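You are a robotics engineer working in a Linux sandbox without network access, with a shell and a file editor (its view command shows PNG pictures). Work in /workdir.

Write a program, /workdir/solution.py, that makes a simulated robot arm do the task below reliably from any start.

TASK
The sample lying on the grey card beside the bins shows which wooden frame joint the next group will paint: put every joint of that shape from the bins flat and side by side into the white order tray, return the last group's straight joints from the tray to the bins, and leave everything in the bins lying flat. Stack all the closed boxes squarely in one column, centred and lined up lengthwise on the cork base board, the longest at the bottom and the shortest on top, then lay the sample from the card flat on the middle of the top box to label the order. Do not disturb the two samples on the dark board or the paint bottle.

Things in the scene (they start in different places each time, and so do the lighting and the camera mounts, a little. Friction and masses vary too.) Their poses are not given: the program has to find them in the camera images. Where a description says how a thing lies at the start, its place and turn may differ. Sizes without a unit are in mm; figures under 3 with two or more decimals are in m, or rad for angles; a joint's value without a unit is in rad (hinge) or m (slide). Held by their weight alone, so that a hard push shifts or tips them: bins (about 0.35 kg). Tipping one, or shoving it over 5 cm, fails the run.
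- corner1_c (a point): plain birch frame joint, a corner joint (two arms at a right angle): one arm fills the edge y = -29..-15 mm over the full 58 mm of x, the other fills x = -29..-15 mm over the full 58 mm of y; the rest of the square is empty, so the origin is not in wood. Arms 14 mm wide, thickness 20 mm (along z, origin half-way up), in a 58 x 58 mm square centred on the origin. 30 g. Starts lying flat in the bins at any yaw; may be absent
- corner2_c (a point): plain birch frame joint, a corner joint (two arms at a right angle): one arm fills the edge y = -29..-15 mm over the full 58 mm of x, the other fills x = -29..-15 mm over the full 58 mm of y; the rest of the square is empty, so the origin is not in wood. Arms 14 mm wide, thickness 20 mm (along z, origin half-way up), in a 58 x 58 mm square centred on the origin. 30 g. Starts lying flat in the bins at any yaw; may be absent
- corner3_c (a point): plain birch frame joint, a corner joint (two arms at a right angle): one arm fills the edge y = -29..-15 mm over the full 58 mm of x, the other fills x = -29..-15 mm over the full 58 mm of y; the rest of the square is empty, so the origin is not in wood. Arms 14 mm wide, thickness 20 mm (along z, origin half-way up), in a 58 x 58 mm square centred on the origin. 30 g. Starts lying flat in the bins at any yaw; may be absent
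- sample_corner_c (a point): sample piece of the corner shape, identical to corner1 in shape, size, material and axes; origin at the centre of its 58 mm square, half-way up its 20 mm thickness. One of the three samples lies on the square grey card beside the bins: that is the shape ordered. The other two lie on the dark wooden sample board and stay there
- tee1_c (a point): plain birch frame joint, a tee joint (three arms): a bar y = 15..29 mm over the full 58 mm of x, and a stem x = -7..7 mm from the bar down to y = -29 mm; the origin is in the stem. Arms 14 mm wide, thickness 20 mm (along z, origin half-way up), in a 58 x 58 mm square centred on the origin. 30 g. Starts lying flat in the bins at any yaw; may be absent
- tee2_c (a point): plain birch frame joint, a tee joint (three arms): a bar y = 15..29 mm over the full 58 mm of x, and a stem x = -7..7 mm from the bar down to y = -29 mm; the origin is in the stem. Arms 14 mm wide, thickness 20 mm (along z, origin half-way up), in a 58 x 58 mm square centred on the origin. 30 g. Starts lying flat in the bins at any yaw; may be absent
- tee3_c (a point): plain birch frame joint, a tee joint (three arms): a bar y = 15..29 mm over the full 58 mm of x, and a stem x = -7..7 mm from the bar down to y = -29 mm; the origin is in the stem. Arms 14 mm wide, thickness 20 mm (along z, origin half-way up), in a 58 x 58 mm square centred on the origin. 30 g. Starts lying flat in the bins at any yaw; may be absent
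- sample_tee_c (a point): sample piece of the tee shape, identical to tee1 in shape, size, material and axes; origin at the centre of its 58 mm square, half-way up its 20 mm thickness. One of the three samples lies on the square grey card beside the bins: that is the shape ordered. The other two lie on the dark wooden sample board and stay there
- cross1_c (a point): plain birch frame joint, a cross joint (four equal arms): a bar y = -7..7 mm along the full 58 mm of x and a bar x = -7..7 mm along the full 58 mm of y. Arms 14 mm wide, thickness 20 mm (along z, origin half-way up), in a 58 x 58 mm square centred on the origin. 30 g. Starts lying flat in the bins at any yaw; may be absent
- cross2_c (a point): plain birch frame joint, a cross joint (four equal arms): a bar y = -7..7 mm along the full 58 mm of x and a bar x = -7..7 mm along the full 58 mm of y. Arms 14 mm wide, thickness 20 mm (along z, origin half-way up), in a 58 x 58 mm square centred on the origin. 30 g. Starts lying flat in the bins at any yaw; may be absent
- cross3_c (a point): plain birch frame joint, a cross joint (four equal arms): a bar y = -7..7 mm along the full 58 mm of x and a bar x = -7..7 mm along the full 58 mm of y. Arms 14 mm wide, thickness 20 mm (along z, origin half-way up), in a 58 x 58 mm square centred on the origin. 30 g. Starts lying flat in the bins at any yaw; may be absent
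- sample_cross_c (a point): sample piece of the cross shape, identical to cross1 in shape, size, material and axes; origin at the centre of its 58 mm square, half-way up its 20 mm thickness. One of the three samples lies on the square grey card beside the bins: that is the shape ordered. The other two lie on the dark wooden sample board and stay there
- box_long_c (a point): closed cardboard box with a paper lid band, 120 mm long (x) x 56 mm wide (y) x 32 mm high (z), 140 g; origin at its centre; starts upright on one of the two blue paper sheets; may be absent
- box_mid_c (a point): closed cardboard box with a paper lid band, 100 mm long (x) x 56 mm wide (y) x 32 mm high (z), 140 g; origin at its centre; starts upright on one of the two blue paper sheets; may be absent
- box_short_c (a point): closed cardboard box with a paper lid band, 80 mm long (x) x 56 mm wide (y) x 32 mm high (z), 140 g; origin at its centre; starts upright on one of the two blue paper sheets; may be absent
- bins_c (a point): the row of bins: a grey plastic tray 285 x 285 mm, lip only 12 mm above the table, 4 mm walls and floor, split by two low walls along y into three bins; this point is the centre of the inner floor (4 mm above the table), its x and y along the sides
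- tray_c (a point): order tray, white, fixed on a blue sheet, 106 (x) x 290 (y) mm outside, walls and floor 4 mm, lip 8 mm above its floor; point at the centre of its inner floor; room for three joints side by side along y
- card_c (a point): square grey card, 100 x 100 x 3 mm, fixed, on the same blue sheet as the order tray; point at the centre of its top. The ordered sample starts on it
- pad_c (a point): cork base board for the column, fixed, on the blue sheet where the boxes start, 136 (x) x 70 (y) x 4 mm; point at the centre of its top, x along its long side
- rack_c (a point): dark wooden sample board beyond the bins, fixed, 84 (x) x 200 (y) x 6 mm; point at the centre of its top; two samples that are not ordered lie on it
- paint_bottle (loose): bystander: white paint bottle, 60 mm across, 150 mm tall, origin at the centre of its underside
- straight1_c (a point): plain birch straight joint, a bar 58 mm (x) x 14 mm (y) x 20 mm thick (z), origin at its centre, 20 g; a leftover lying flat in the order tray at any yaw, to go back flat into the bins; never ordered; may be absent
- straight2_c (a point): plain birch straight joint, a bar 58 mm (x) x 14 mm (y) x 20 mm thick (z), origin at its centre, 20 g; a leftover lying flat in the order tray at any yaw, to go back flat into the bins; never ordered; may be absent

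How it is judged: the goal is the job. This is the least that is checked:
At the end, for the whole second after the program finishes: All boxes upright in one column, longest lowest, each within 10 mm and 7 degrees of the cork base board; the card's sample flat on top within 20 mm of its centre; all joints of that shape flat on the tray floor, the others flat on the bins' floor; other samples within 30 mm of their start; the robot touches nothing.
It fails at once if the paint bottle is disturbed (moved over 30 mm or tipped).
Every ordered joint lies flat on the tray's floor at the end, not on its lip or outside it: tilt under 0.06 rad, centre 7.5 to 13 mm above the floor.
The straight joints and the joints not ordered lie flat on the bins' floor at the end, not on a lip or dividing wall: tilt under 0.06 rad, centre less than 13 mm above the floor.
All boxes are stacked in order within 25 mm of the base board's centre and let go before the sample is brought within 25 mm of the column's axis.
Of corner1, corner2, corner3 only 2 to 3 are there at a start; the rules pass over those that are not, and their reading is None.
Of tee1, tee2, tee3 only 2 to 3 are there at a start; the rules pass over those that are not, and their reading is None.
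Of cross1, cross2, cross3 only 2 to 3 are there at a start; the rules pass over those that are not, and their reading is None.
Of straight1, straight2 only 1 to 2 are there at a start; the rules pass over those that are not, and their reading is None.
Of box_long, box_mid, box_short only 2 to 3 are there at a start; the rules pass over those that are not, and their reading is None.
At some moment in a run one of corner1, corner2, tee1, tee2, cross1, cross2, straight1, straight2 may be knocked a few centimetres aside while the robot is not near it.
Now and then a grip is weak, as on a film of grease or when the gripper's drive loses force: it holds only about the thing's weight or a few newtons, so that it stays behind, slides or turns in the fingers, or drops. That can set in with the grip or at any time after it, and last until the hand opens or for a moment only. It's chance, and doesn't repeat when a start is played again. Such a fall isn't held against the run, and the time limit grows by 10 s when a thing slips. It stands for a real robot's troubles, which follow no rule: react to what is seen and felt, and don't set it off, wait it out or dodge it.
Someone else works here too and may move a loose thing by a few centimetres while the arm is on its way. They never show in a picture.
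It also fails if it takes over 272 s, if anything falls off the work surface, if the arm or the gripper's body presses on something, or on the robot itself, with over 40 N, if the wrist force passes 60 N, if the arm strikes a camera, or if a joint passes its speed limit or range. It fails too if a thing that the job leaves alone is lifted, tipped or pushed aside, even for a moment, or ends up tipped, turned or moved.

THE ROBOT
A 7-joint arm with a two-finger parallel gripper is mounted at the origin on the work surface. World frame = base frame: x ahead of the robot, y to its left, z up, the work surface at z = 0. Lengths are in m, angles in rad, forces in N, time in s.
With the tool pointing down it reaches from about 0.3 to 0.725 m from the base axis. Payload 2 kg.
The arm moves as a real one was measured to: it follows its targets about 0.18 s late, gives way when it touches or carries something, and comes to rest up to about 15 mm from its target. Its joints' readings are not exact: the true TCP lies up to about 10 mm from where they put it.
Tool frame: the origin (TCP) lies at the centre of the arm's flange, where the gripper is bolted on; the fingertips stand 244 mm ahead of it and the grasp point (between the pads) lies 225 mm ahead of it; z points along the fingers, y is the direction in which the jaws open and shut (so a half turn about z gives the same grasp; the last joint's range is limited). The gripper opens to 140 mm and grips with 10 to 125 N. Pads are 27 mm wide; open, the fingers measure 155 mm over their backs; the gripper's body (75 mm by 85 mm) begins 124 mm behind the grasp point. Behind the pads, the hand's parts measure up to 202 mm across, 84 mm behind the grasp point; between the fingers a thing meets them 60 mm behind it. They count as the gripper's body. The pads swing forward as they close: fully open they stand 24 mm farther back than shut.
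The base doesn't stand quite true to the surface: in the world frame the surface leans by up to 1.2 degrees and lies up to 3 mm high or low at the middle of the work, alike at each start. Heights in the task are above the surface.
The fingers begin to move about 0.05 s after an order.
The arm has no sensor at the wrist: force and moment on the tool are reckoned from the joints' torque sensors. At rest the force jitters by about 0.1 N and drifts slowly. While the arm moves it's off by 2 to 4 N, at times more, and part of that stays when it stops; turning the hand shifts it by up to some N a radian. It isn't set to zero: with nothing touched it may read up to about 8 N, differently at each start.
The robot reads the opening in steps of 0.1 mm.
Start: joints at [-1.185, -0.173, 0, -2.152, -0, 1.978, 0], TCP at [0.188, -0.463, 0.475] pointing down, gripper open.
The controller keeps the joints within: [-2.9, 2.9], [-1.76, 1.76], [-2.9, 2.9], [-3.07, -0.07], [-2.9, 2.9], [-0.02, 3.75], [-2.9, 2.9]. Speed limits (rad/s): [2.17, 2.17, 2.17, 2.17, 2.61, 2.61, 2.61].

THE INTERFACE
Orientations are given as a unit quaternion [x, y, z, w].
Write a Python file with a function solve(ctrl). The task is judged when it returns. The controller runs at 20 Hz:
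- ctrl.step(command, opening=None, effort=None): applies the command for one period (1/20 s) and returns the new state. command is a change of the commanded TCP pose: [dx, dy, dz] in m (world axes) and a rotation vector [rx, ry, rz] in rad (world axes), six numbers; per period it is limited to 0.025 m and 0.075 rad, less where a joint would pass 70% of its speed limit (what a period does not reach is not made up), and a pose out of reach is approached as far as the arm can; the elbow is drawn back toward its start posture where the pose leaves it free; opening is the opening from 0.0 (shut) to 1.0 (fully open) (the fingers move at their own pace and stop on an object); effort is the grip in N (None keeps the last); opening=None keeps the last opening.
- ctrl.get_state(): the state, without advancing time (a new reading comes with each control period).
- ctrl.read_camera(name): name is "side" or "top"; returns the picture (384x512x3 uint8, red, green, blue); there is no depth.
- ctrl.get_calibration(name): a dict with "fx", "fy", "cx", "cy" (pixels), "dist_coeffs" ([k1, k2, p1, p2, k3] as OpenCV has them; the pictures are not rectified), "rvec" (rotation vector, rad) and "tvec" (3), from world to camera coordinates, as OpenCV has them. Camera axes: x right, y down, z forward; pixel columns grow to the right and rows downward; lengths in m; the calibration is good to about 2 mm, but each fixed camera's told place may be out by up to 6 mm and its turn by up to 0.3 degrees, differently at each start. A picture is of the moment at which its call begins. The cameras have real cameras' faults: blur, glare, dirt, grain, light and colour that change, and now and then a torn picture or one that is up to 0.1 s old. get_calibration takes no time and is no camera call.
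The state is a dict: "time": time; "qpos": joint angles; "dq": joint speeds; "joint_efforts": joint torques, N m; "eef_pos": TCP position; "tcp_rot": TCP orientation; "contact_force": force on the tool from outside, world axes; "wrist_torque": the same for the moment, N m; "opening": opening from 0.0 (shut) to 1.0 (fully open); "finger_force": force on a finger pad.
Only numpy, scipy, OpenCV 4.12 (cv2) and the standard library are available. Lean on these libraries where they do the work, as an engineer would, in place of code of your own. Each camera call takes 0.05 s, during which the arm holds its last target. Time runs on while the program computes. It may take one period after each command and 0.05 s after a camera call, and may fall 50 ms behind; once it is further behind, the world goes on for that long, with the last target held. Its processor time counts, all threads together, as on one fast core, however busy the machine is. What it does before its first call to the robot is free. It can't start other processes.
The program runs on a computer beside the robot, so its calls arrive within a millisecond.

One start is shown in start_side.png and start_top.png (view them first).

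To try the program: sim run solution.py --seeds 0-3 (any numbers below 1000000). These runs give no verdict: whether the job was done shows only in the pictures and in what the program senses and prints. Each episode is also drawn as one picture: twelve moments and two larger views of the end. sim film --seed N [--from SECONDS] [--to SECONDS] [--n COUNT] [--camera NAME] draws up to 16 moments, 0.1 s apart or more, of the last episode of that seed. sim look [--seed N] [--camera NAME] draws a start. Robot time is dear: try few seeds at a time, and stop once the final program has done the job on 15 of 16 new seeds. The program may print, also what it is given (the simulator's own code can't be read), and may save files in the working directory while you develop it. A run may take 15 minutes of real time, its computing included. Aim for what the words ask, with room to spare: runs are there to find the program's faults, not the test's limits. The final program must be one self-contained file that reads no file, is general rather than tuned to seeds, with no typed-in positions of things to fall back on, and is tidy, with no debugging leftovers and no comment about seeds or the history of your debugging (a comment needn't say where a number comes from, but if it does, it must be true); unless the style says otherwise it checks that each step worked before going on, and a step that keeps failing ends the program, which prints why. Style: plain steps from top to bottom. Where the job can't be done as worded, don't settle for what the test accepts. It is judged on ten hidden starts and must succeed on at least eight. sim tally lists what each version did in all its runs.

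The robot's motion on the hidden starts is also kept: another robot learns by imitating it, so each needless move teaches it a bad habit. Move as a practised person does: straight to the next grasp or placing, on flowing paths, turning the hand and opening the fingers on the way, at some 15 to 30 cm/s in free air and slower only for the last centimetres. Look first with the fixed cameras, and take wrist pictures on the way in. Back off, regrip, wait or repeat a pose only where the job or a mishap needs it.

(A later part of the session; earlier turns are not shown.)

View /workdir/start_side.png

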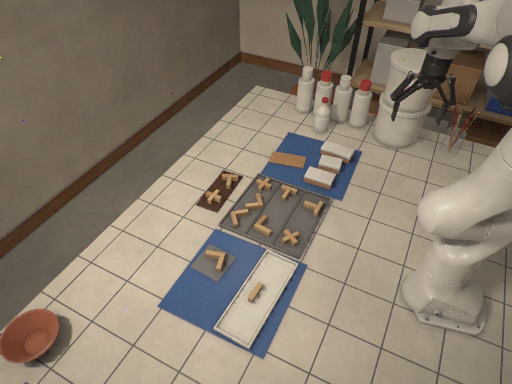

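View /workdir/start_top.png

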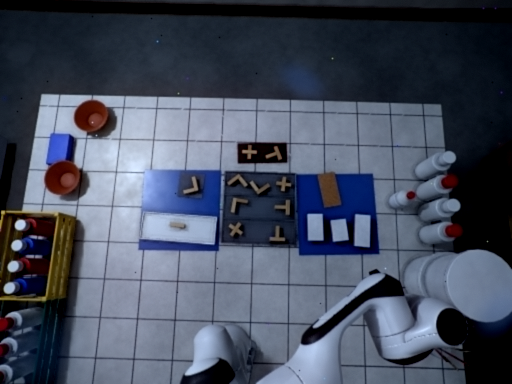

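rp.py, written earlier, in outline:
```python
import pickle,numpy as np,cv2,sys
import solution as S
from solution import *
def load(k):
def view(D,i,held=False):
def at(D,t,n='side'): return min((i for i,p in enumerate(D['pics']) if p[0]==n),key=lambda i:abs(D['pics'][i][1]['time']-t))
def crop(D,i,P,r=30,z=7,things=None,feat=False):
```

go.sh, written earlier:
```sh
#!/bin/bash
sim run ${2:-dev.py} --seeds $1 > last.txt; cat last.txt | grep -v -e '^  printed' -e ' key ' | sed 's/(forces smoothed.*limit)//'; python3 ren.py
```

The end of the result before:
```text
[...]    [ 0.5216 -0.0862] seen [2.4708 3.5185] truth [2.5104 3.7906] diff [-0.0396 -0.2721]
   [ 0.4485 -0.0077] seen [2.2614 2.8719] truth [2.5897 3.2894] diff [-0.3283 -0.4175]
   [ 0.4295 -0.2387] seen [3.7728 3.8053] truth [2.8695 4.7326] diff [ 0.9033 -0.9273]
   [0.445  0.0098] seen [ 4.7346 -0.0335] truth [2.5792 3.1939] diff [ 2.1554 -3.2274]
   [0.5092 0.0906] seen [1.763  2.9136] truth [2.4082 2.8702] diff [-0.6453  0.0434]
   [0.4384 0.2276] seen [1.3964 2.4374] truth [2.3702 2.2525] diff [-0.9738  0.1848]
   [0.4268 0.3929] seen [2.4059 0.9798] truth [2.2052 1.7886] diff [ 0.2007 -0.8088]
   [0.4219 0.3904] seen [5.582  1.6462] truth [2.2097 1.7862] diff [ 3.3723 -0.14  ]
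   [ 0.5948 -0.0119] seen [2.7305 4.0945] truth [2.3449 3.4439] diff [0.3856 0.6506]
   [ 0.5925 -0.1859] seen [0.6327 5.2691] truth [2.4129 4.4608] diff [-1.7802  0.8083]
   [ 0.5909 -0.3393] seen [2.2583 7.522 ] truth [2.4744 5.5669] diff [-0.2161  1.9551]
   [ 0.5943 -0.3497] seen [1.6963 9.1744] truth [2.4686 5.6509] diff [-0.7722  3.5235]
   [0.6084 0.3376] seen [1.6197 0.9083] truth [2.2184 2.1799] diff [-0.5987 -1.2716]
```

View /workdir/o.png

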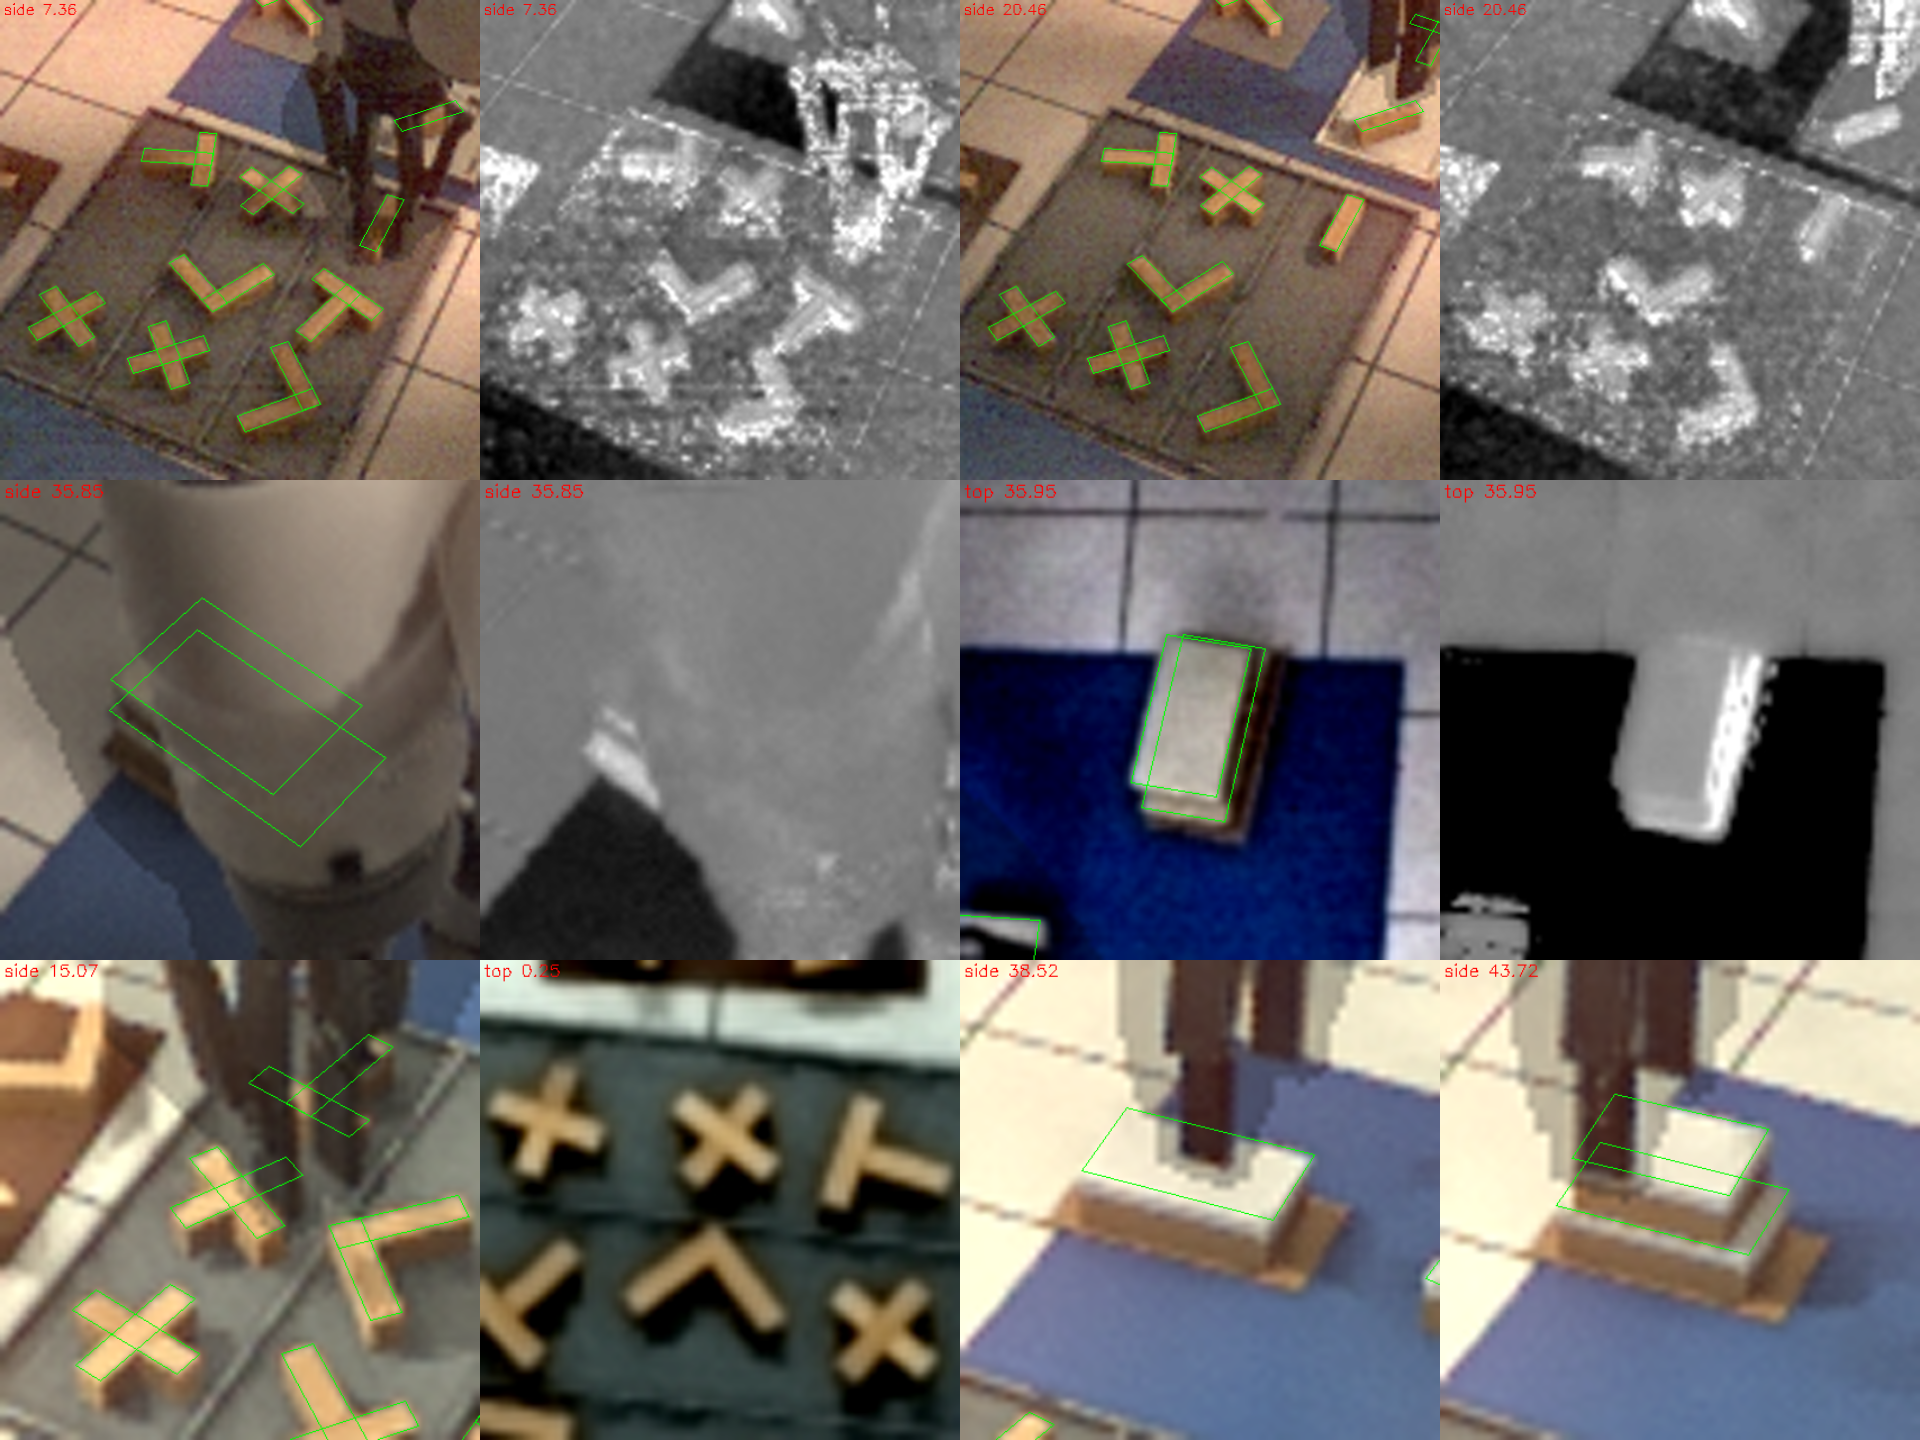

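```bash
cd /workdir; export OPENBLAS_NUM_THREADS=1; cat > a7.py <<'E'
from rp import *
from multiprocessing import Pool
def run(arg):
    k,c,sg,tb=arg;D=load(k);fixed=[t for t in D['T'] if t.kind in('flat','cork')];cork=fixed[-1];N=len(D['pics']);out=[];rng=np.random.default_rng(0)
    D['cam']['side'].blur=np.hypot(.6,sg);D['cam']['top'].blur=tb
    first={tuple(np.round(a[1],5)) for p in D['pics'] if p[3] for a in p[3]}
    init=[p[3] for p in D['pics'] if p[3]][0]
    for i,(n,st,im,th) in enumerate(D['pics']):
        if not th: continue
        v=view(D,i)
        if n=='side':
            u,w=v.camera.table_pixels.T;tb_=v.rgb[w,u];white=np.median(tb_[tb_.sum(1)>=np.median(tb_.sum(1))],0)
            x=(cv2.GaussianBlur(v.rgb,(0,0),sg) if sg else v.rgb)/white;v.wood=v.carton=(x[...,0]-x[...,2])/(x[...,0]+x[...,2]+c)*(1.3+c)/1.45
        T=[Thing(*a[:3]) for a in th]
        for j,t in enumerate(T):
            on=t.kind in BOXES and np.linalg.norm((t.pos-cork.pos)[:2])<.02
            if th[j][3] or not(on or np.allclose(t.pos,D['T'][j].pos) and np.allclose(t.pos,init[j][1]) and rng.random()<.25): continue
            if on: t=t.at(np.r_[cork.pos[:2],t.pos[2]],cork.rot)
            o=fixed+[a for l,a in enumerate(T) if l!=j and not th[l][3]];p=Patch(v,t,o)
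            if p.seen>.55:
                m0=p.match(t);f,m=refine([v],t,o,2)
                if m: out.append([on,n=='side',displacement(f,t)*1e3,m0,m[n],(1-m0)/(1-m[n]),k=='s4'])
    return out
if __name__=='__main__':
  ks=['s2','s3','s4','s6','s7','s8','s9','82751']
  for c,sg,tb in((.15,0,1),(.15,.7,.8),(.6,.5,.6),(.6,.8,.6),(2,.6,.5)):
    with Pool(4) as p: o=np.array(sum(p.map(run,[(k,c,sg,tb) for k in ks]),[]),float)
    print('c',c,'blur',sg,'top',tb)
    for name,m in(('joint side',(o[:,0]==0)&(o[:,1]==1)&(o[:,6]==0)),('joint side s4',(o[:,0]==0)&(o[:,1]==1)&(o[:,6]==1)),('joint top',(o[:,0]==0)&(o[:,1]==0)),('stack side',(o[:,0]==1)&(o[:,1]==1)),('stack top',(o[:,0]==1)&(o[:,1]==0))):
        a=o[m];print('  %-14s'%name,len(a),'err',np.percentile(a[:,2],[50,90,100]).round(1),'m0',np.percentile(a[:,3],[0,10,50]).round(2),'m1',np.percentile(a[:,4],[0,10,50]).round(2),'ratio',np.percentile(a[:,5],[50,90,100]).round(2))
E
python3 a7.py
```

```bash
cd /workdir; sed -n '/^class Scene/,/^def quality/p' solution.py
```

```text
c 0.15 blur 0 top 1
  joint side     147 err [0.8 1.8 2.8] m0 [0.86 0.89 0.92] m1 [0.88 0.9  0.94] ratio [1.09 1.41 2.24]
  joint side s4  37 err [1.2 2.2 3.5] m0 [0.48 0.61 0.69] m1 [0.49 0.64 0.71] ratio [1.07 1.14 1.21]
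  joint top      42 err [0.7 1.4 2.6] m0 [0.83 0.92 0.93] m1 [0.83 0.92 0.94] ratio [1.05 1.19 2.02]
  stack side     86 err [1.4 4.3 5.4] m0 [0.55 0.64 0.87] m1 [0.59 0.68 0.9 ] ratio [1.39 2.47 4.34]
  stack top      5 err [2.  3.6 4.4] m0 [0.58 0.58 0.66] m1 [0.6  0.61 0.7 ] ratio [1.07 1.12 1.12]
c 0.15 blur 0.7 top 0.8
  joint side     147 err [0.8 2.1 2.9] m0 [0.87 0.93 0.96] m1 [0.89 0.95 0.97] ratio [1.18 1.77 2.98]
  joint side s4  37 err [1.5 2.2 3.4] m0 [0.65 0.77 0.82] m1 [0.67 0.79 0.84] ratio [1.11 1.22 1.32]
  joint top      42 err [0.6 1.6 2.6] m0 [0.8  0.89 0.91] m1 [0.8  0.9  0.92] ratio [1.05 1.15 1.93]
  stack side     86 err [1.9 4.  7.2] m0 [0.66 0.74 0.9 ] m1 [0.7  0.8  0.93] ratio [1.42 2.92 4.35]
  stack top      5 err [1.8 2.6 2.8] m0 [0.61 0.62 0.7 ] m1 [0.64 0.65 0.74] ratio [1.07 1.15 1.17]
c 0.6 blur 0.5 top 0.6
  joint side     147 err [0.6 1.9 2.7] m0 [0.89 0.93 0.96] m1 [0.9  0.94 0.97] ratio [1.13 1.52 2.77]
  joint side s4  37 err [1.4 2.1 3.8] m0 [0.63 0.74 0.8 ] m1 [0.64 0.77 0.82] ratio [1.1  1.16 1.33]
  joint top      42 err [0.7 1.4 2.5] m0 [0.77 0.86 0.89] m1 [0.77 0.86 0.9 ] ratio [1.04 1.09 2.02]
  stack side     86 err [1.9 4.5 7.1] m0 [0.62 0.7  0.89] m1 [0.69 0.77 0.93] ratio [1.42 2.63 4.43]
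  stack top      5 err [1.6 2.6 2.6] m0 [0.63 0.64 0.72] m1 [0.66 0.67 0.76] ratio [1.06 1.15 1.19]
c 0.6 blur 0.8 top 0.6
  joint side     147 err [0.7 2.  2.8] m0 [0.89 0.94 0.97] m1 [0.91 0.95 0.98] ratio [1.16 1.76 3.29]
  joint side s4  37 err [1.4 2.4 3.9] m0 [0.71 0.81 0.86] m1 [0.73 0.84 0.87] ratio [1.12 1.21 1.4 ]
  joint top      42 err [0.7 1.4 2.5] m0 [0.77 0.86 0.89] m1 [0.77 0.86 0.9 ] ratio [1.04 1.09 2.02]
  stack side     86 err [2.  4.3 7.6] m0 [0.67 0.75 0.91] m1 [0.73 0.82 0.93] ratio [1.43 3.03 4.13]
  stack top      5 err [1.6 2.6 2.6] m0 [0.63 0.64 0.72] m1 [0.66 0.67 0.76] ratio [1.06 1.15 1.19]
c 2 blur 0.6 top 0.5
  joint side     147 err [0.6 1.5 2.5] m0 [0.9  0.94 0.97] m1 [0.92 0.95 0.97] ratio [1.13 1.42 2.85]
  joint side s4  37 err [1.2 2.1 3.8] m0 [0.71 0.79 0.84] m1 [0.73 0.82 0.86] ratio [1.09 1.17 1.37]
  joint top      42 err [0.7 1.4 2.3] m0 [0.75 0.84 0.87] m1 [0.75 0.84 0.88] ratio [1.04 1.1  2.1 ]
  stack side     86 err [1.9 4.1 7.6] m0 [0.64 0.73 0.88] m1 [0.71 0.8  0.92] ratio [1.39 2.61 4.13]
  stack top      5 err [1.9 2.6 2.6] m0 [0.64 0.65 0.72] m1 [0.67 0.68 0.77] ratio [1.09 1.16 1.19]
```

```text
class Scene:
    """Finds everything at the start, and keeps track of the loose things while the arm works."""

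    def __init__(self, ctrl, arm):
        self.ctrl, self.arm, self.held = ctrl, arm, None
        self.cameras = {name: Camera(name, ctrl.get_calibration(name)) for name in ("side", "top")}
        views = self.still_views()
        register(views)
        self.box_sheet, self.tray_sheet, cork, bins, tray = find_furniture(views)
        sheets, res = [self.box_sheet, self.tray_sheet], 3 * MM
        self.joints = find_all(views, ORDERABLE, Grid(bins.pos, 0.16, res), bins.pos[2], [], lambda p: bins.distance(p) < -0.02, 9)
        self.joints += find_all(views, ("straight",), Grid(tray.pos, (0.08, 0.17), res), tray.pos[2], [],
                                lambda p: tray.distance(p) < -0.008, 2)
        samples = find_all(views, ORDERABLE, Grid(self.tray_sheet.pos, 0.18, res), CARD_TOP, self.joints,
                           lambda p: self.tray_sheet.distance(p) < -0.01 and tray.distance(p) > 0.025, 1)
        self.boxes = find_all(views, BOXES, Grid(self.box_sheet.pos, 0.19, res), SHEET, [cork],
                              lambda p: self.box_sheet.distance(p) < -0.015, 3, self.box_sheet)
        self.boxes.sort(key=lambda box: BOXES.index(box.kind))
        self.cork, self.bins, self.tray = (refine(views, t, sheets + self.joints + self.boxes)[0] for t in (cork, bins, tray))
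        self.bottles = find_bottles(views[1])

        kinds = [thing.kind for thing in self.joints + self.boxes]
        if not (samples and all(2 <= kinds.count(kind) <= 3 for kind in ORDERABLE) and "straight" in kinds
                and 2 <= len(self.boxes) == len({box.kind for box in self.boxes})):
            raise Failure(f"the pictures show {len(samples)} sample and an impossible set of things: {kinds}")
        self.sample, self.card_centre = samples[0], samples[0].pos
        self.loose, self.fixed = self.joints + self.boxes + samples, sheets + [self.cork]
        self.backdrop = np.dstack([views[0].rgb, views[0].free])

    def hidden(self, name):
        return arm_shadow(self.cameras[name], self.arm.frames, self.arm.gap, self.held is not None)

    def still_views(self):
        """Both cameras, each as the median of three pictures."""
        pictures = {name: [] for name in self.cameras}
        for _, name in itertools.product(range(3), self.cameras):
            pictures[name].append(self.ctrl.read_camera(name))
        return [View(self.cameras[name], np.median(np.float32(pictures[name]), 0), self.hidden(name)) for name in pictures]

    def others(self, thing):
        return [other for other in self.loose if other is not thing and other is not self.held]

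    def around(self, thing):
        """The things whose poses matter for moving this one."""
        column = self.boxes if thing in self.boxes or thing is self.sample else []
        return [thing] + [t for t in self.others(thing) if t in column or gap_between(t, thing) < 0.035]

    def in_sight(self, name, thing):
        """The share of a thing that a camera can see past the arm."""
        u, v = np.round(self.cameras[name].project(thing.rim())).astype(int).T
        inside = (u >= 0) & (u < 512) & (v >= 0) & (v < 384)
        return (self.hidden(name)[v[inside], u[inside]] == 0).sum() / len(u)

    def floor_under(self, thing):
        """The height of the surface under a thing's middle."""
        levels = [0.0] + [t.pos[2] for t in self.fixed + [self.bins, self.tray] if t.distance(thing.pos) < 0]
        if thing is self.sample or thing.kind == self.sample.kind:
            levels += [CARD_TOP] * int(np.linalg.norm((thing.pos - self.card_centre)[:2]) < 0.04)
        return max(levels + [b.top for b in self.boxes if b.distance(thing.pos) < 0 and b.top < thing.pos[2]])

    def put(self, thing, pos, rot):
        """Note a thing's new pose; the first side picture no longer holds there."""
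        known = np.ones(self.backdrop.shape[:2], np.uint8)
        for place in (thing, thing.at(pos, rot)):
            fill(known, self.cameras["side"].project(place.corners()), 0)
        self.backdrop[..., 3] *= cv2.erode(known, np.ones((3, 3)))
        thing.pos, thing.rot = pos, rot

    def look(self, wanted=(), names=None):
        """Take pictures on the move and bring the loose things up to date.  True if one of them changed."""
        before = [(thing.at(thing.pos, thing.rot), thing.misses > 1) for thing in self.loose]
        if names is None:
            wanted = list(wanted) + [t for t in self.loose if not t.checked and t is not self.held]
            names = ["side"] + ["top"] * any(self.in_sight("side", t) < 0.6 < self.in_sight("top", t) for t in wanted)
        things = self.others(None)
        # Whatever seems to have changed is looked at again, for it may still slide or the picture be torn.
        for _ in range(3):
            views = []
            for name in names:
                self.arm.read(self.ctrl.get_state())
                hidden = self.hidden(name)
                flange, gap, tip, offset = self.arm.frames[6], self.arm.gap, self.arm.pos, self.arm.offset
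                views.append(View(self.cameras[name], self.ctrl.read_camera(name), hidden))
                if name == "side" and self.held is None:
                    shift = find_fingertips(views[-1], self.backdrop, flange, gap)
                    if shift is not None:
                        self.arm.learn(tip, offset[:2] + shift)
                self.arm.tick()
            things = [thing for thing in things if self.track(thing, views, thing in wanted)]
            self.arm.tick()
            if not things:
                break
        return any(displacement(thing, old) > 2.5 * MM or (thing.misses > 1) != lost for thing, (old, lost) in zip(self.loose, before))

    def track(self, thing, views, closely):
        """Check one thing against new pictures.  True if it was not where it was thought to be."""
        others = self.fixed + self.others(thing)
        patches = [(view, Patch(view, thing, others)) for view in views]
        views = [view for view, patch in patches if patch.seen > 0.55]
        if not views:
            return False
        shortfall = min(thing.usual[p.camera.name] - p.match(thing) for view, p in patches if view in views)
        if shortfall < 0.08 and thing.checked and not closely:
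            thing.misses = 0
            return False
        fit, match = refine(views, thing, others, 2)
        self.arm.tick()
        if not match or (lying_on(self, thing) and quality(match) < 0.8):
            return False
        if min(thing.usual[name] - value for name, value in match.items()) > 0.1:
            fit, match = max([(fit, match)] + self.fits_near(thing, views, 0.075), key=lambda f: quality(f[1]))
        moved = displacement(fit, thing) > 3.5 * MM
        if quality(match) < GOOD_MATCH or (moved and not self.rests_flat(thing, fit)):
            thing.misses += 1
            return thing.misses < 2
        if moved or not thing.checked:
            self.put(thing, fit.pos, fit.rot)
        thing.usual.update({name: max(value, 0.75) for name, value in match.items()})
        thing.checked, thing.misses = True, 0
        return moved

    def rests_flat(self, thing, fit):
        """Whether there is room for a thing to lie flat as fitted."""
        on_wall = any(c.distance(fit.rim()).min() < -2 * MM and c.room(fit.rim()) < -2 * MM for c in (self.bins, self.tray))
        level = [t for t in self.others(thing) if t.top > fit.bottom + 5 * MM and t.bottom < fit.top - 5 * MM]
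        return not on_wall and all(gap_between(t, fit) > -3 * MM for t in level)

    def find_again(self, thing):
        """Search still pictures for a lost thing, however it now lies.  False if they do not settle it."""
        views = self.still_views()
        for other in self.others(thing):
            self.track(other, views, False)
        others = self.fixed + self.others(thing)
        fits = [refine(views, thing, others)] + self.fits_near(thing, views, 0.16)
        fit, match = max(fits, key=lambda f: quality(f[1]))
        if quality(match) < min(thing.usual[name] for name in match or ["side"]) - 0.07 or not self.rests_flat(thing, fit):
            if len(match) < 2:
                return False
            leaning, leaning_match = max((refine(views, f, others, 4, free=True) for f, _ in fits), key=lambda f: quality(f[1]))
            if leaning.tilt > 0.08 or abs(leaning.pos[2] - fit.pos[2]) > 4 * MM:
                fit, match = max((fit, match), (leaning, leaning_match), key=lambda f: quality(f[1]))
        if quality(match) < GOOD_MATCH:
            return False
        self.put(thing, fit.pos, fit.rot)
        thing.usual.update({name: max(value, 0.75) for name, value in match.items()})
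        thing.checked, thing.misses = True, 0
        return True

    def fits_near(self, thing, views, reach):
        """The best upright fits of a thing within reach of where it was."""
        others, fits, half = self.others(thing), [], thing.blocks[0, 5]
        floors = [5 * MM] + [box.top for box in self.boxes if box is not thing and box.distance(thing.pos) < 0.02 and thing.bottom > box.top - 0.01]
        for floor in floors:
            known = [t for t in others + [self.cork] if t.top > floor + MM]
            rough = proposals(views, (thing.kind,), Grid(thing.pos, reach + 0.05, 3 * MM), floor, known,
                              lambda p: np.linalg.norm((p - thing.pos)[:2]) < reach)
            self.arm.tick()
            for guess in rough[:2]:
                guess.pos = views[0].camera.onto_plane(guess.pos, self.floor_under(guess) + half)
                fits.append(refine(views, guess, self.fixed + others))
                self.arm.tick()
        return fits


def quality(match):
```

```bash
cd /workdir && wc -l solution.py && sed -n 1,420p solution.py
```

```bash
cd /workdir && sed -n 420,830p solution.py
```

```bash
cd /workdir && sed -n '830,$p' solution.py; cat dev.py go.sh ed.py rp.py; ls
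```

```text
1375 solution.py
"""Sort the frame joints, stack the boxes and label the column.

All poses are in the surface frame: the world frame levelled so that the table is z = 0.
Things are modelled as blocks, found by template search in the two fixed cameras, and
refined by drawing the model into the pictures.  The fingertips are found in the side
camera in the same way, which ties the arm to the cameras.  The steps of the job are in
solve(), at the end of the file.
"""
import functools
import itertools
from collections import deque, namedtuple

import cv2
import numpy as np
from scipy.optimize import approx_fprime, least_squares
from scipy.spatial.transform import Rotation

cv2.setNumThreads(1)
MM = 0.001
PERIOD = 0.05

# Calibration of this robot and table, fitted to table touches and pictures of the fingers.
JOINT_OFFSETS = np.array([0.00326, 0.00423, -0.00111, -0.00892, 0.01671, 0.0046, 0.0])
LEVEL = Rotation.from_rotvec([0.00408, -0.00575, 0.0]).as_matrix()
ARM_SHIFT = np.array([0.00084, 0.00006, 0.00169])
CAMERA_SHIFT = np.array([0.0, 0.0, 0.0002])
SHEET = 3 * MM

# The arm's links as (a, d, alpha), and the gripper.
LINKS = [(0, 0.333, 0), (0, 0, -np.pi / 2), (0, 0.316, np.pi / 2), (0.0825, 0, np.pi / 2),
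         (-0.0825, 0.384, -np.pi / 2), (0, 0, np.pi / 2), (0.088, 0.107, np.pi / 2)]
TIP, STROKE, PAD_HALF, PAD_THICK = 0.244, 0.140, 13.5 * MM, 7.5 * MM

# Shapes as blocks (x0, x1, y0, y1, z0, z1) in mm.
SHAPES = {
    "corner": [(-29, 29, -29, -15, -10, 10), (-29, -15, -29, 29, -10, 10)],
    "tee": [(-29, 29, 15, 29, -10, 10), (-7, 7, -29, 29, -10, 10)],
    "cross": [(-29, 29, -7, 7, -10, 10), (-7, 7, -29, 29, -10, 10)],
    "straight": [(-29, 29, -7, 7, -10, 10)],
    "long box": [(-60, 60, -28, 28, -16, 16)],
    "mid box": [(-50, 50, -28, 28, -16, 16)],
    "short box": [(-40, 40, -28, 28, -16, 16)],
    "cork": [(-68, 68, -35, 35, -4, 0)],
    "tray": [(-53, 53, -145, 145, -4, 0)]
    + [(x - 2, x + 2, -145, 145, 0, 8) for x in (-51, 51)]
    + [(-53, 53, y - 2, y + 2, 0, 8) for y in (-143, 143)],
    "bins": [(-142.5, 142.5, -142.5, 142.5, -4, 0)]
    + [(x - 2, x + 2, -142.5, 142.5, 0, 8) for x in (-140.5, -46, 46, 140.5)]
    + [(-142.5, 142.5, y - 2, y + 2, 0, 8) for y in (-140.5, 140.5)],
}
# The free floor between the walls, as (x0, x1, y0, y1) in mm.
LANES = {"tray": [(-49, 49, -141, 141)],
         "bins": [(x0, x1, -138.5, 138.5) for x0, x1 in ((-138.5, -48), (-44, 44), (48, 138.5))]}
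ORDERABLE = ("corner", "tee", "cross")
JOINTS = ORDERABLE + ("straight",)
BOXES = ("long box", "mid box", "short box")
SYMMETRY = {"corner": 1, "tee": 1, "cross": 4, "straight": 2, **{box: 2 for box in BOXES}}
BOX_HEIGHT, LID_BAND, CARD_TOP, TRAY_PITCH = 32 * MM, 10 * MM, SHEET + 3 * MM, 85 * MM

# Grasps in a thing's frame: x, y (mm), direction of the jaws (degrees), width (mm), and a cost
# that grows with the distance from the centre of mass.
GRASPS = {
    "corner": [(0, -16, 0, 58, 0.5), (-16, 0, 90, 58, 0.5), (4, -22, 90, 14, 0.5), (-22, 4, 0, 14, 0.5)],
    "tee": [(0, 0, 90, 58, 0), (0, -4, 0, 14, 1), (0, 17, 0, 58, 1), (25, 22, 90, 14, 4), (-25, 22, 90, 14, 4)],
    "cross": [(0, 0, 0, 58, 0), (0, 0, 90, 58, 0), (25, 0, 90, 14, 4), (-25, 0, 90, 14, 4), (0, 25, 0, 14, 4), (0, -25, 0, 14, 4)],
    "straight": [(0, 0, 90, 14, 0), (0, 0, 0, 58, 3)],
    **{box: [(0, 0, 90, 56, 0), (0, 0, 0, 2 * SHAPES[box][0][1], 6)] for box in BOXES},
}
# How far the fingertips go below a thing's top, and how far they open beyond it, in mm, each with a cost.
DEPTHS = {"joint": [(16, 0), (10, 2.5)], "box": [(22, 0)]}
MARGINS = {"joint": [(10, 0), (7, 0.2), (4.5, 0.4)], "box": [(14, 0), (10, 0.2), (7, 0.4), (4.5, 0.6)]}

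TRAVEL_SPEED, RISE_SPEED, SINK_SPEED, TOUCH_SPEED, FINGER_SPEED = 0.25, 0.17, 0.12, 0.05, 0.11
HEADROOM, LET_GO, MOST_TILT = 28 * MM, 6 * MM, np.pi / 4
GRIP_FORCE, SQUEEZE, CONTACT_FORCE = 30.0, 1.5 * MM, 6.0
TRIM_LIMIT = np.array([0.008] * 3 + [0.04] * 3)
GOOD_MATCH, MOST_TRIES, TIME_LIMIT = 0.66, 5, 262.0

CORNER_PICK = np.array(list(itertools.product((0, 1), (2, 3), (4, 5))))
FACES = [[[0, 1, 3, 2], [4, 5, 7, 6]], [[0, 1, 5, 4], [2, 3, 7, 6]], [[0, 2, 6, 4], [1, 3, 7, 5]]]


class Failure(Exception):
    """A step that cannot be done."""


# ---------------------------------------------------------------- geometry

def turn(yaw):
    c, s = np.cos(yaw), np.sin(yaw)
    return np.array([[c, -s, 0], [s, c, 0], [0, 0, 1]])


def wrap(angle, period=2 * np.pi):
    return (angle + period / 2) % period - period / 2


def rectangle_distance(points, rectangles):
    """Signed distance from each plan point to each rectangle (x0, x1, y0, y1)."""
    p = points[..., None, :2]
    d = np.maximum(rectangles[:, [0, 2]] - p, p - rectangles[:, [1, 3]])
    return np.linalg.norm(np.maximum(d, 0), axis=-1) + np.minimum(d.max(-1), 0)


@functools.lru_cache
def outline(rectangles, step=5 * MM):
    """Points along the edges of plan rectangles, and their centres."""
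    points = []
    for x0, x1, y0, y1 in rectangles:
        xs = np.linspace(x0, x1, int((x1 - x0) / step) + 2)
        ys = np.linspace(y0, y1, int((y1 - y0) / step) + 2)
        points += [(x, y, 0) for x in xs for y in (y0, y1)] + [(x, y, 0) for y in ys for x in (x0, x1)]
        points.append(((x0 + x1) / 2, (y0 + y1) / 2, 0))
    return np.array(points)


class Thing:
    """A shape at a pose, with what is known about it."""

    def __init__(self, kind, pos, rot, blocks=None):
        self.kind, self.pos, self.rot = kind, np.array(pos, float), rot
        self.blocks = MM * np.array(SHAPES[kind], float) if blocks is None else blocks
        self.score = 0.0                           # how strongly the search proposed it
        self.usual = {"side": 0.9, "top": 0.9}     # how well it last matched in each camera
        self.checked = True                        # seen at this pose since it was last handled
        self.misses = 0                            # pictures in a row that did not show it there
        self.tries = 0                             # times the hand has gone for it

    def at(self, pos, rot):
        return Thing(self.kind, pos, rot, self.blocks)

    def corners(self):
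        return self.blocks[:, CORNER_PICK] @ self.rot.T + self.pos

    def rim(self):
        return outline(tuple(map(tuple, self.blocks[:, :4]))) @ self.rot.T + self.pos

    def local(self, points):
        return (points - self.pos) @ self.rot

    @property
    def yaw(self):
        if abs(self.rot[2, 0]) < 0.7:
            return np.arctan2(self.rot[1, 0], self.rot[0, 0])
        return np.arctan2(-self.rot[0, 1], self.rot[1, 1])

    @property
    def tilt(self):
        return np.arccos(min(abs(self.rot[2, 2]), 1))

    @property
    def top(self):
        return self.corners()[..., 2].max()

    @property
    def bottom(self):
        return self.corners()[..., 2].min()

    def distance(self, points, first_block=0):
        """Signed distance in plan from points to this thing."""
        frame = turn(self.yaw)
        c = (self.corners()[first_block:] - self.pos) @ frame
        plan = np.stack([c[..., 0].min(1), c[..., 0].max(1), c[..., 1].min(1), c[..., 1].max(1)], 1)
        return rectangle_distance((points - self.pos) @ frame, plan).min(-1)

    def room(self, points):
        """How far a set of points stays inside one lane of this container."""
        inside = -rectangle_distance(self.local(points), MM * np.array(LANES[self.kind]))
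        return inside.min(-2).max(-1)


def link_frames(q):
    """The frames of the seven links in the surface frame, from the joint readings."""
    frame = np.eye(4)
    frame[:3, :3], frame[:3, 3] = LEVEL, ARM_SHIFT
    frames = []
    for (a, d, alpha), angle in zip(LINKS, q + JOINT_OFFSETS):
        ca, sa, c, s = np.cos(alpha), np.sin(alpha), np.cos(angle), np.sin(angle)
        frame = frame @ [[c, -s, 0, a], [s * ca, c * ca, -sa, -sa * d], [s * sa, c * sa, ca, ca * d], [0, 0, 0, 1]]
        frames.append(frame)
    return np.array(frames)


def pad_retreat(gap):
    """How far the pads stand back from their shut position at this opening."""
    return 0.1 * (0.9988 - np.sqrt(1 - (gap / 0.2 - 0.049) ** 2))


def hand_half_width(gap):
    return 0.063 + 0.272 * gap


def finger_hulls(flange, gap):
    """Corner points of the two pads and of the linkages behind them."""
    tip, y = TIP - pad_retreat(gap), gap / 2
    pad = [(y + dy, tip - dz) for dy in (0, PAD_THICK) for dz in (0, 0.06)]
    linkage = [(y, tip - 0.03), (y + 0.014, tip - 0.03), (y + 0.028, tip - 0.058),
               (hand_half_width(gap), 0.135), (hand_half_width(gap), 0.11), (0, 0.09), (0, 0.14)]

    def both(profile, half):
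        points = [[(x, side * y, z) for x in (-half, half) for y, z in profile] for side in (-1, 1)]
        return np.array(points) @ flange[:3, :3].T + flange[:3, 3]
    return both(pad, PAD_HALF), both(linkage, 0.019)


# ---------------------------------------------------------------- cameras

class Grid:
    """A raster on the table; columns run along x and rows along y."""

    def __init__(self, centre, half, res):
        self.res, self.origin = res, np.asarray(centre[:2]) - half
        self.size = tuple(int(n) for n in np.round(np.full(2, 2 / res) * half) + 1)

    def pixel(self, points):
        return (points[..., :2] - self.origin) / self.res

    def point(self, pixels, z):
        xy = self.origin + np.asarray(pixels) * self.res
        return np.concatenate([xy, np.full(xy.shape[:-1] + (1,), z)], -1)


WORK_AREA = Grid((0.55, -0.04), (0.39, 0.66), 3 * MM)


class Camera:
    def __init__(self, name, told):
        self.name, self.dist = name, np.asarray(told["dist_coeffs"], float)
        self.matrix = np.array([[told["fx"], 0, told["cx"]], [0, told["fy"], told["cy"]], [0, 0, 1]])
        rot = Rotation.from_rotvec(told["rvec"]).as_matrix() @ LEVEL.T
        self.set_pose(rot, told["tvec"] - rot @ CAMERA_SHIFT)
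        self.blur = 0.6 if name == "side" else 1.0
        table = np.stack(np.meshgrid(np.linspace(0.25, 0.85, 25), np.linspace(-0.5, 0.35, 35), [0]), -1)
        self.table_pixels = np.clip(self.project(table.reshape(-1, 3)), 0, [511, 383]).astype(int)

    def set_pose(self, rot, shift):
        self.rot, self.shift, self.centre = rot, shift, -rot.T @ shift

    def project(self, points):
        p = points @ self.rot.T + self.shift
        x, y = p[..., 0] / p[..., 2], p[..., 1] / p[..., 2]
        k1, k2, p1, p2, k3 = self.dist
        r2 = np.minimum(x * x + y * y, 1.0)
        gain = 1 + r2 * (k1 + r2 * (k2 + r2 * k3)) + 2 * (p1 * y + p2 * x)
        return np.stack([x * gain + p2 * r2, y * gain + p1 * r2], -1) * self.matrix[[0, 1], [0, 1]] + self.matrix[:2, 2]

    def onto_plane(self, points, z):
        """Slide points along their lines of sight to the height z."""
        ray = points - self.centre
        return self.centre + ray * ((z - self.centre[2]) / ray[..., 2:])

    def locate(self, pixel, z):
        """The point at height z that is seen at this pixel."""
        x, y = cv2.undistortPoints(np.array([[pixel]], float), self.matrix, self.dist)[0, 0]
        return self.onto_plane(self.centre + self.rot.T @ [x, y, 1], z)

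    def rectify(self, image, grid, z):
        """The image as seen from straight above on the plane at height z."""
        plane = np.c_[self.rot[:, :2] * grid.res, self.rot @ [*grid.origin, z] + self.shift]
        maps = cv2.initUndistortRectifyMap(self.matrix, self.dist, np.linalg.inv(plane), np.eye(3), grid.size, cv2.CV_32FC1)
        return cv2.remap(image, *maps, cv2.INTER_LINEAR)


def fill(canvas, point_sets, colour):
    for points in point_sets:
        hull = cv2.convexHull(np.round(points * 16).astype(np.int32))
        cv2.fillConvexPoly(canvas, hull, colour, cv2.LINE_8, 4)
    return canvas


def grow(mask, pixels):
    disc = cv2.getStructuringElement(cv2.MORPH_ELLIPSE, (2 * pixels + 1,) * 2)
    return cv2.dilate(mask.astype(np.uint8), disc)


def soften(canvas, size, blur):
    return cv2.GaussianBlur(cv2.resize(canvas, size, interpolation=cv2.INTER_AREA).astype(np.float32) / 255, (0, 0), blur)


def draw(camera, thing, origin, size, fine=4):
    """The share of each pixel of a window covered by a thing's sides, its tops, and its floor or lid band."""
    uv = (camera.project(thing.corners()) - origin + 0.5) * fine - 0.5
    canvas = np.zeros((size[1] * fine, size[0] * fine, 3), np.uint8)
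    axis = np.abs(thing.rot[2]).argmax()
    upper = FACES[axis][int(thing.rot[2, axis] > 0)]
    if thing.kind in LANES:
        fill(canvas, uv[:1], (255, 0, 0))
        fill(canvas, uv[:1, upper], (0, 0, 255))
        uv = uv[1:]
    fill(canvas, uv, (255, 0, 0))
    if thing.kind in BOXES:
        lid = uv.copy()
        lid[:, ::2] += (1 - LID_BAND / BOX_HEIGHT) * (uv[:, 1::2] - uv[:, ::2])
        fill(canvas, lid, (0, 0, 255))
    fill(canvas, uv[:, upper], (0, 255, 0))
    return soften(canvas, size, camera.blur)


class View:
    """One picture, as feature maps that depend little on the light."""

    def __init__(self, camera, picture, hidden):
        self.camera, self.rgb, self.free = camera, picture.astype(np.float32), (hidden == 0).astype(np.float32)
        red, green, blue = cv2.split(self.rgb)
        u, v = camera.table_pixels.T
        table = self.rgb[v, u]
        table = table[table.sum(1) >= np.median(table.sum(1))]
        white = np.median(table, 0)
        red, green, blue = red / white[0], green / white[1], blue / white[2]
        self.light = np.sqrt((red + green + blue) / 3)
        self.warmth = (red - blue) / (red + blue + 0.15)
        self.blueness = (blue - green) / (blue + green + 0.4)
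        if camera.name == "side":
            self.wood, self.carton = self.warmth, self.warmth
            self.solid = np.minimum(self.warmth, 0)
        else:
            # The top camera smears colour and crushes shadows, so ratios would grow the outlines.
            self.wood, self.carton = (red - blue) / 2, red
            self.solid = np.minimum(red, 1) / 3

    def feature(self, kind):
        return self.wood if kind in JOINTS else self.light if kind in LANES else self.carton


def arm_shadow(camera, frames, gap, holding):
    """The pixels that the arm, and a thing in its hand, may cover."""
    mask = np.zeros((384, 512), np.uint8)
    flange = frames[6]
    body = flange[:3, 3] + 0.08 * flange[:3, 2]
    wrist = flange[:3, 3] - 0.17 * flange[:3, 2]
    rods = [(frames[1, :3, 3], frames[2, :3, 3], 0.11), (frames[3, :3, 3], frames[4, :3, 3], 0.125),
            (frames[4, :3, 3], frames[5, :3, 3] + 0.088 * frames[5, :3, 0], 0.075),
            (wrist, flange[:3, 3] - 0.05 * flange[:3, 2], 0.07), (flange[:3, 3], body, 0.05)]
    if holding:
        grip = flange[:3, 3] + TIP * flange[:3, 2]
        rods.append((grip, grip, 0.07))
    for start, end, radius in rods:
        balls = np.linspace(start, end, 9)
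        depths = (balls @ camera.rot.T + camera.shift)[:, 2]
        for (u, v), depth in zip(camera.project(balls), depths):
            cv2.circle(mask, (int(u), int(v)), int(camera.matrix[0, 0] * radius / max(depth, 0.1)), 1, -1)
    for hulls in finger_hulls(flange, gap):
        fill(mask, camera.project(hulls), 1)
    return grow(mask, 2)


def register(views):
    """Nudge both cameras, within their stated errors, until they agree on the lines of the table."""
    maps = [cv2.split(view.camera.rectify(np.dstack([view.light, view.warmth, view.free]), WORK_AREA, 0)) for view in views]
    lines, bare = [], 1
    for light, warmth, free in maps:
        closed = cv2.morphologyEx(light, cv2.MORPH_CLOSE, np.ones((7, 7)))
        line = cv2.GaussianBlur((closed - light) / (closed + 0.01), (0, 0), 1.5)
        lines.append(np.uint8(np.clip(30 * line / (cv2.blur(line, (31, 31)) + 0.002), 0, 255)))
        plain = (np.abs(cv2.blur(warmth, (5, 5))) < 0.1) & (closed > 0.65) & (free > 0.99)
        bare = bare * cv2.erode(np.uint8(plain), np.ones((11, 11)))
    start = cv2.goodFeaturesToTrack(np.minimum(lines[0], 120), 80, 0.1, 15, mask=bare, blockSize=5)
    if start is None:
        raise Failure("the table shows nothing to match the cameras on")
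    end, found, _ = cv2.calcOpticalFlowPyrLK(lines[0], lines[1], start, None, winSize=(17, 17), maxLevel=1)
    near = (found.ravel() == 1) & (np.linalg.norm(end - start, axis=2).ravel() < 25 * MM / WORK_AREA.res)
    cameras = [view.camera for view in views]
    told = [(camera.rot, camera.centre) for camera in cameras]
    rays = [WORK_AREA.point(p[near, 0], 0) @ camera.rot.T + camera.shift for camera, p in zip(cameras, (start, end))]

    def apart(change):
        spots = []
        for camera, (rot, centre), ray, c in zip(cameras, told, rays, change.reshape(2, 6)):
            rot = rot @ Rotation.from_rotvec(c[:3] * 0.0025).as_matrix()
            camera.set_pose(rot, -rot @ (centre + c[3:] * 3 * MM))
            spots.append(camera.onto_plane(camera.centre + ray @ rot, 0)[:, :2])
        return (spots[0] - spots[1]) / MM

    change = np.zeros(12)
    error = apart(change) - np.median(apart(change), 0)
    for spread in (4.0, 2.0, 1.0):
        weight = 1.5 / (1 + (error ** 2).sum(1, keepdims=True) / spread ** 2)
        change = least_squares(lambda c: np.r_[(weight * apart(c)).ravel(), c], change).x
        error = apart(change)
    if (np.linalg.norm(error, axis=1) < 2).sum() < 5:
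        raise Failure("the two cameras cannot be matched")


# ---------------------------------------------------------------- fitting models to pictures

class Patch:
    """The pixels about a thing in one view, and how well a pose of it explains them."""

    def __init__(self, view, thing, others):
        self.camera = camera = view.camera
        uv = camera.project(thing.corners()).reshape(-1, 2)
        low = np.clip(np.floor(uv.min(0)) - 5, 0, [504, 376]).astype(int)
        high = np.clip(np.ceil(uv.max(0)) + 6, low + 8, [512, 384]).astype(int)
        self.origin, self.size = low, tuple(int(n) for n in high - low)
        window = np.s_[low[1]:high[1], low[0]:high[0]]
        covered = np.zeros(self.size[::-1], np.uint8)
        ground = np.ones(covered.shape + (1,), np.float32)
        for other in others:
            spot = camera.project(other.corners()) - low
            if (spot.max((0, 1)) < 0).any() or (spot.min((0, 1)) > self.size).any():
                continue
            if other.kind in JOINTS + BOXES and other.top > thing.bottom + 8 * MM:
                fill(covered, spot, 1)
            elif thing.kind not in JOINTS or other.kind in BOXES + ("cork",):
                layer = draw(camera, other, low, self.size, 2)
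                ground = np.dstack([ground * (1 - layer.sum(2, keepdims=True)), layer])
        shape = draw(camera, thing, low, self.size).sum(2)
        usable = (view.free[window] > 0) & (grow(covered, 1) == 0)
        self.use = usable & (grow(shape > 0.2, 3) > 0)
        in_frame = np.mean(((uv >= 0) & (uv < [512, 384])).all(1))
        self.seen = in_frame * shape[usable].sum() / max(shape.sum(), 1)
        self.data, self.ground = view.feature(thing.kind)[window][self.use], ground[self.use]
        around = shape[self.use] < 0.1
        if thing.kind in JOINTS and around.any():
            # Blue paper at the edge of the patch is only more ground.
            self.data = np.maximum(self.data, np.median(self.data[around]) - 0.02)
        self.spread = np.sqrt((self.unexplained(self.ground)[0] ** 2).sum() + 1e-6)

    def unexplained(self, layers):
        layers = layers.astype(float)
```

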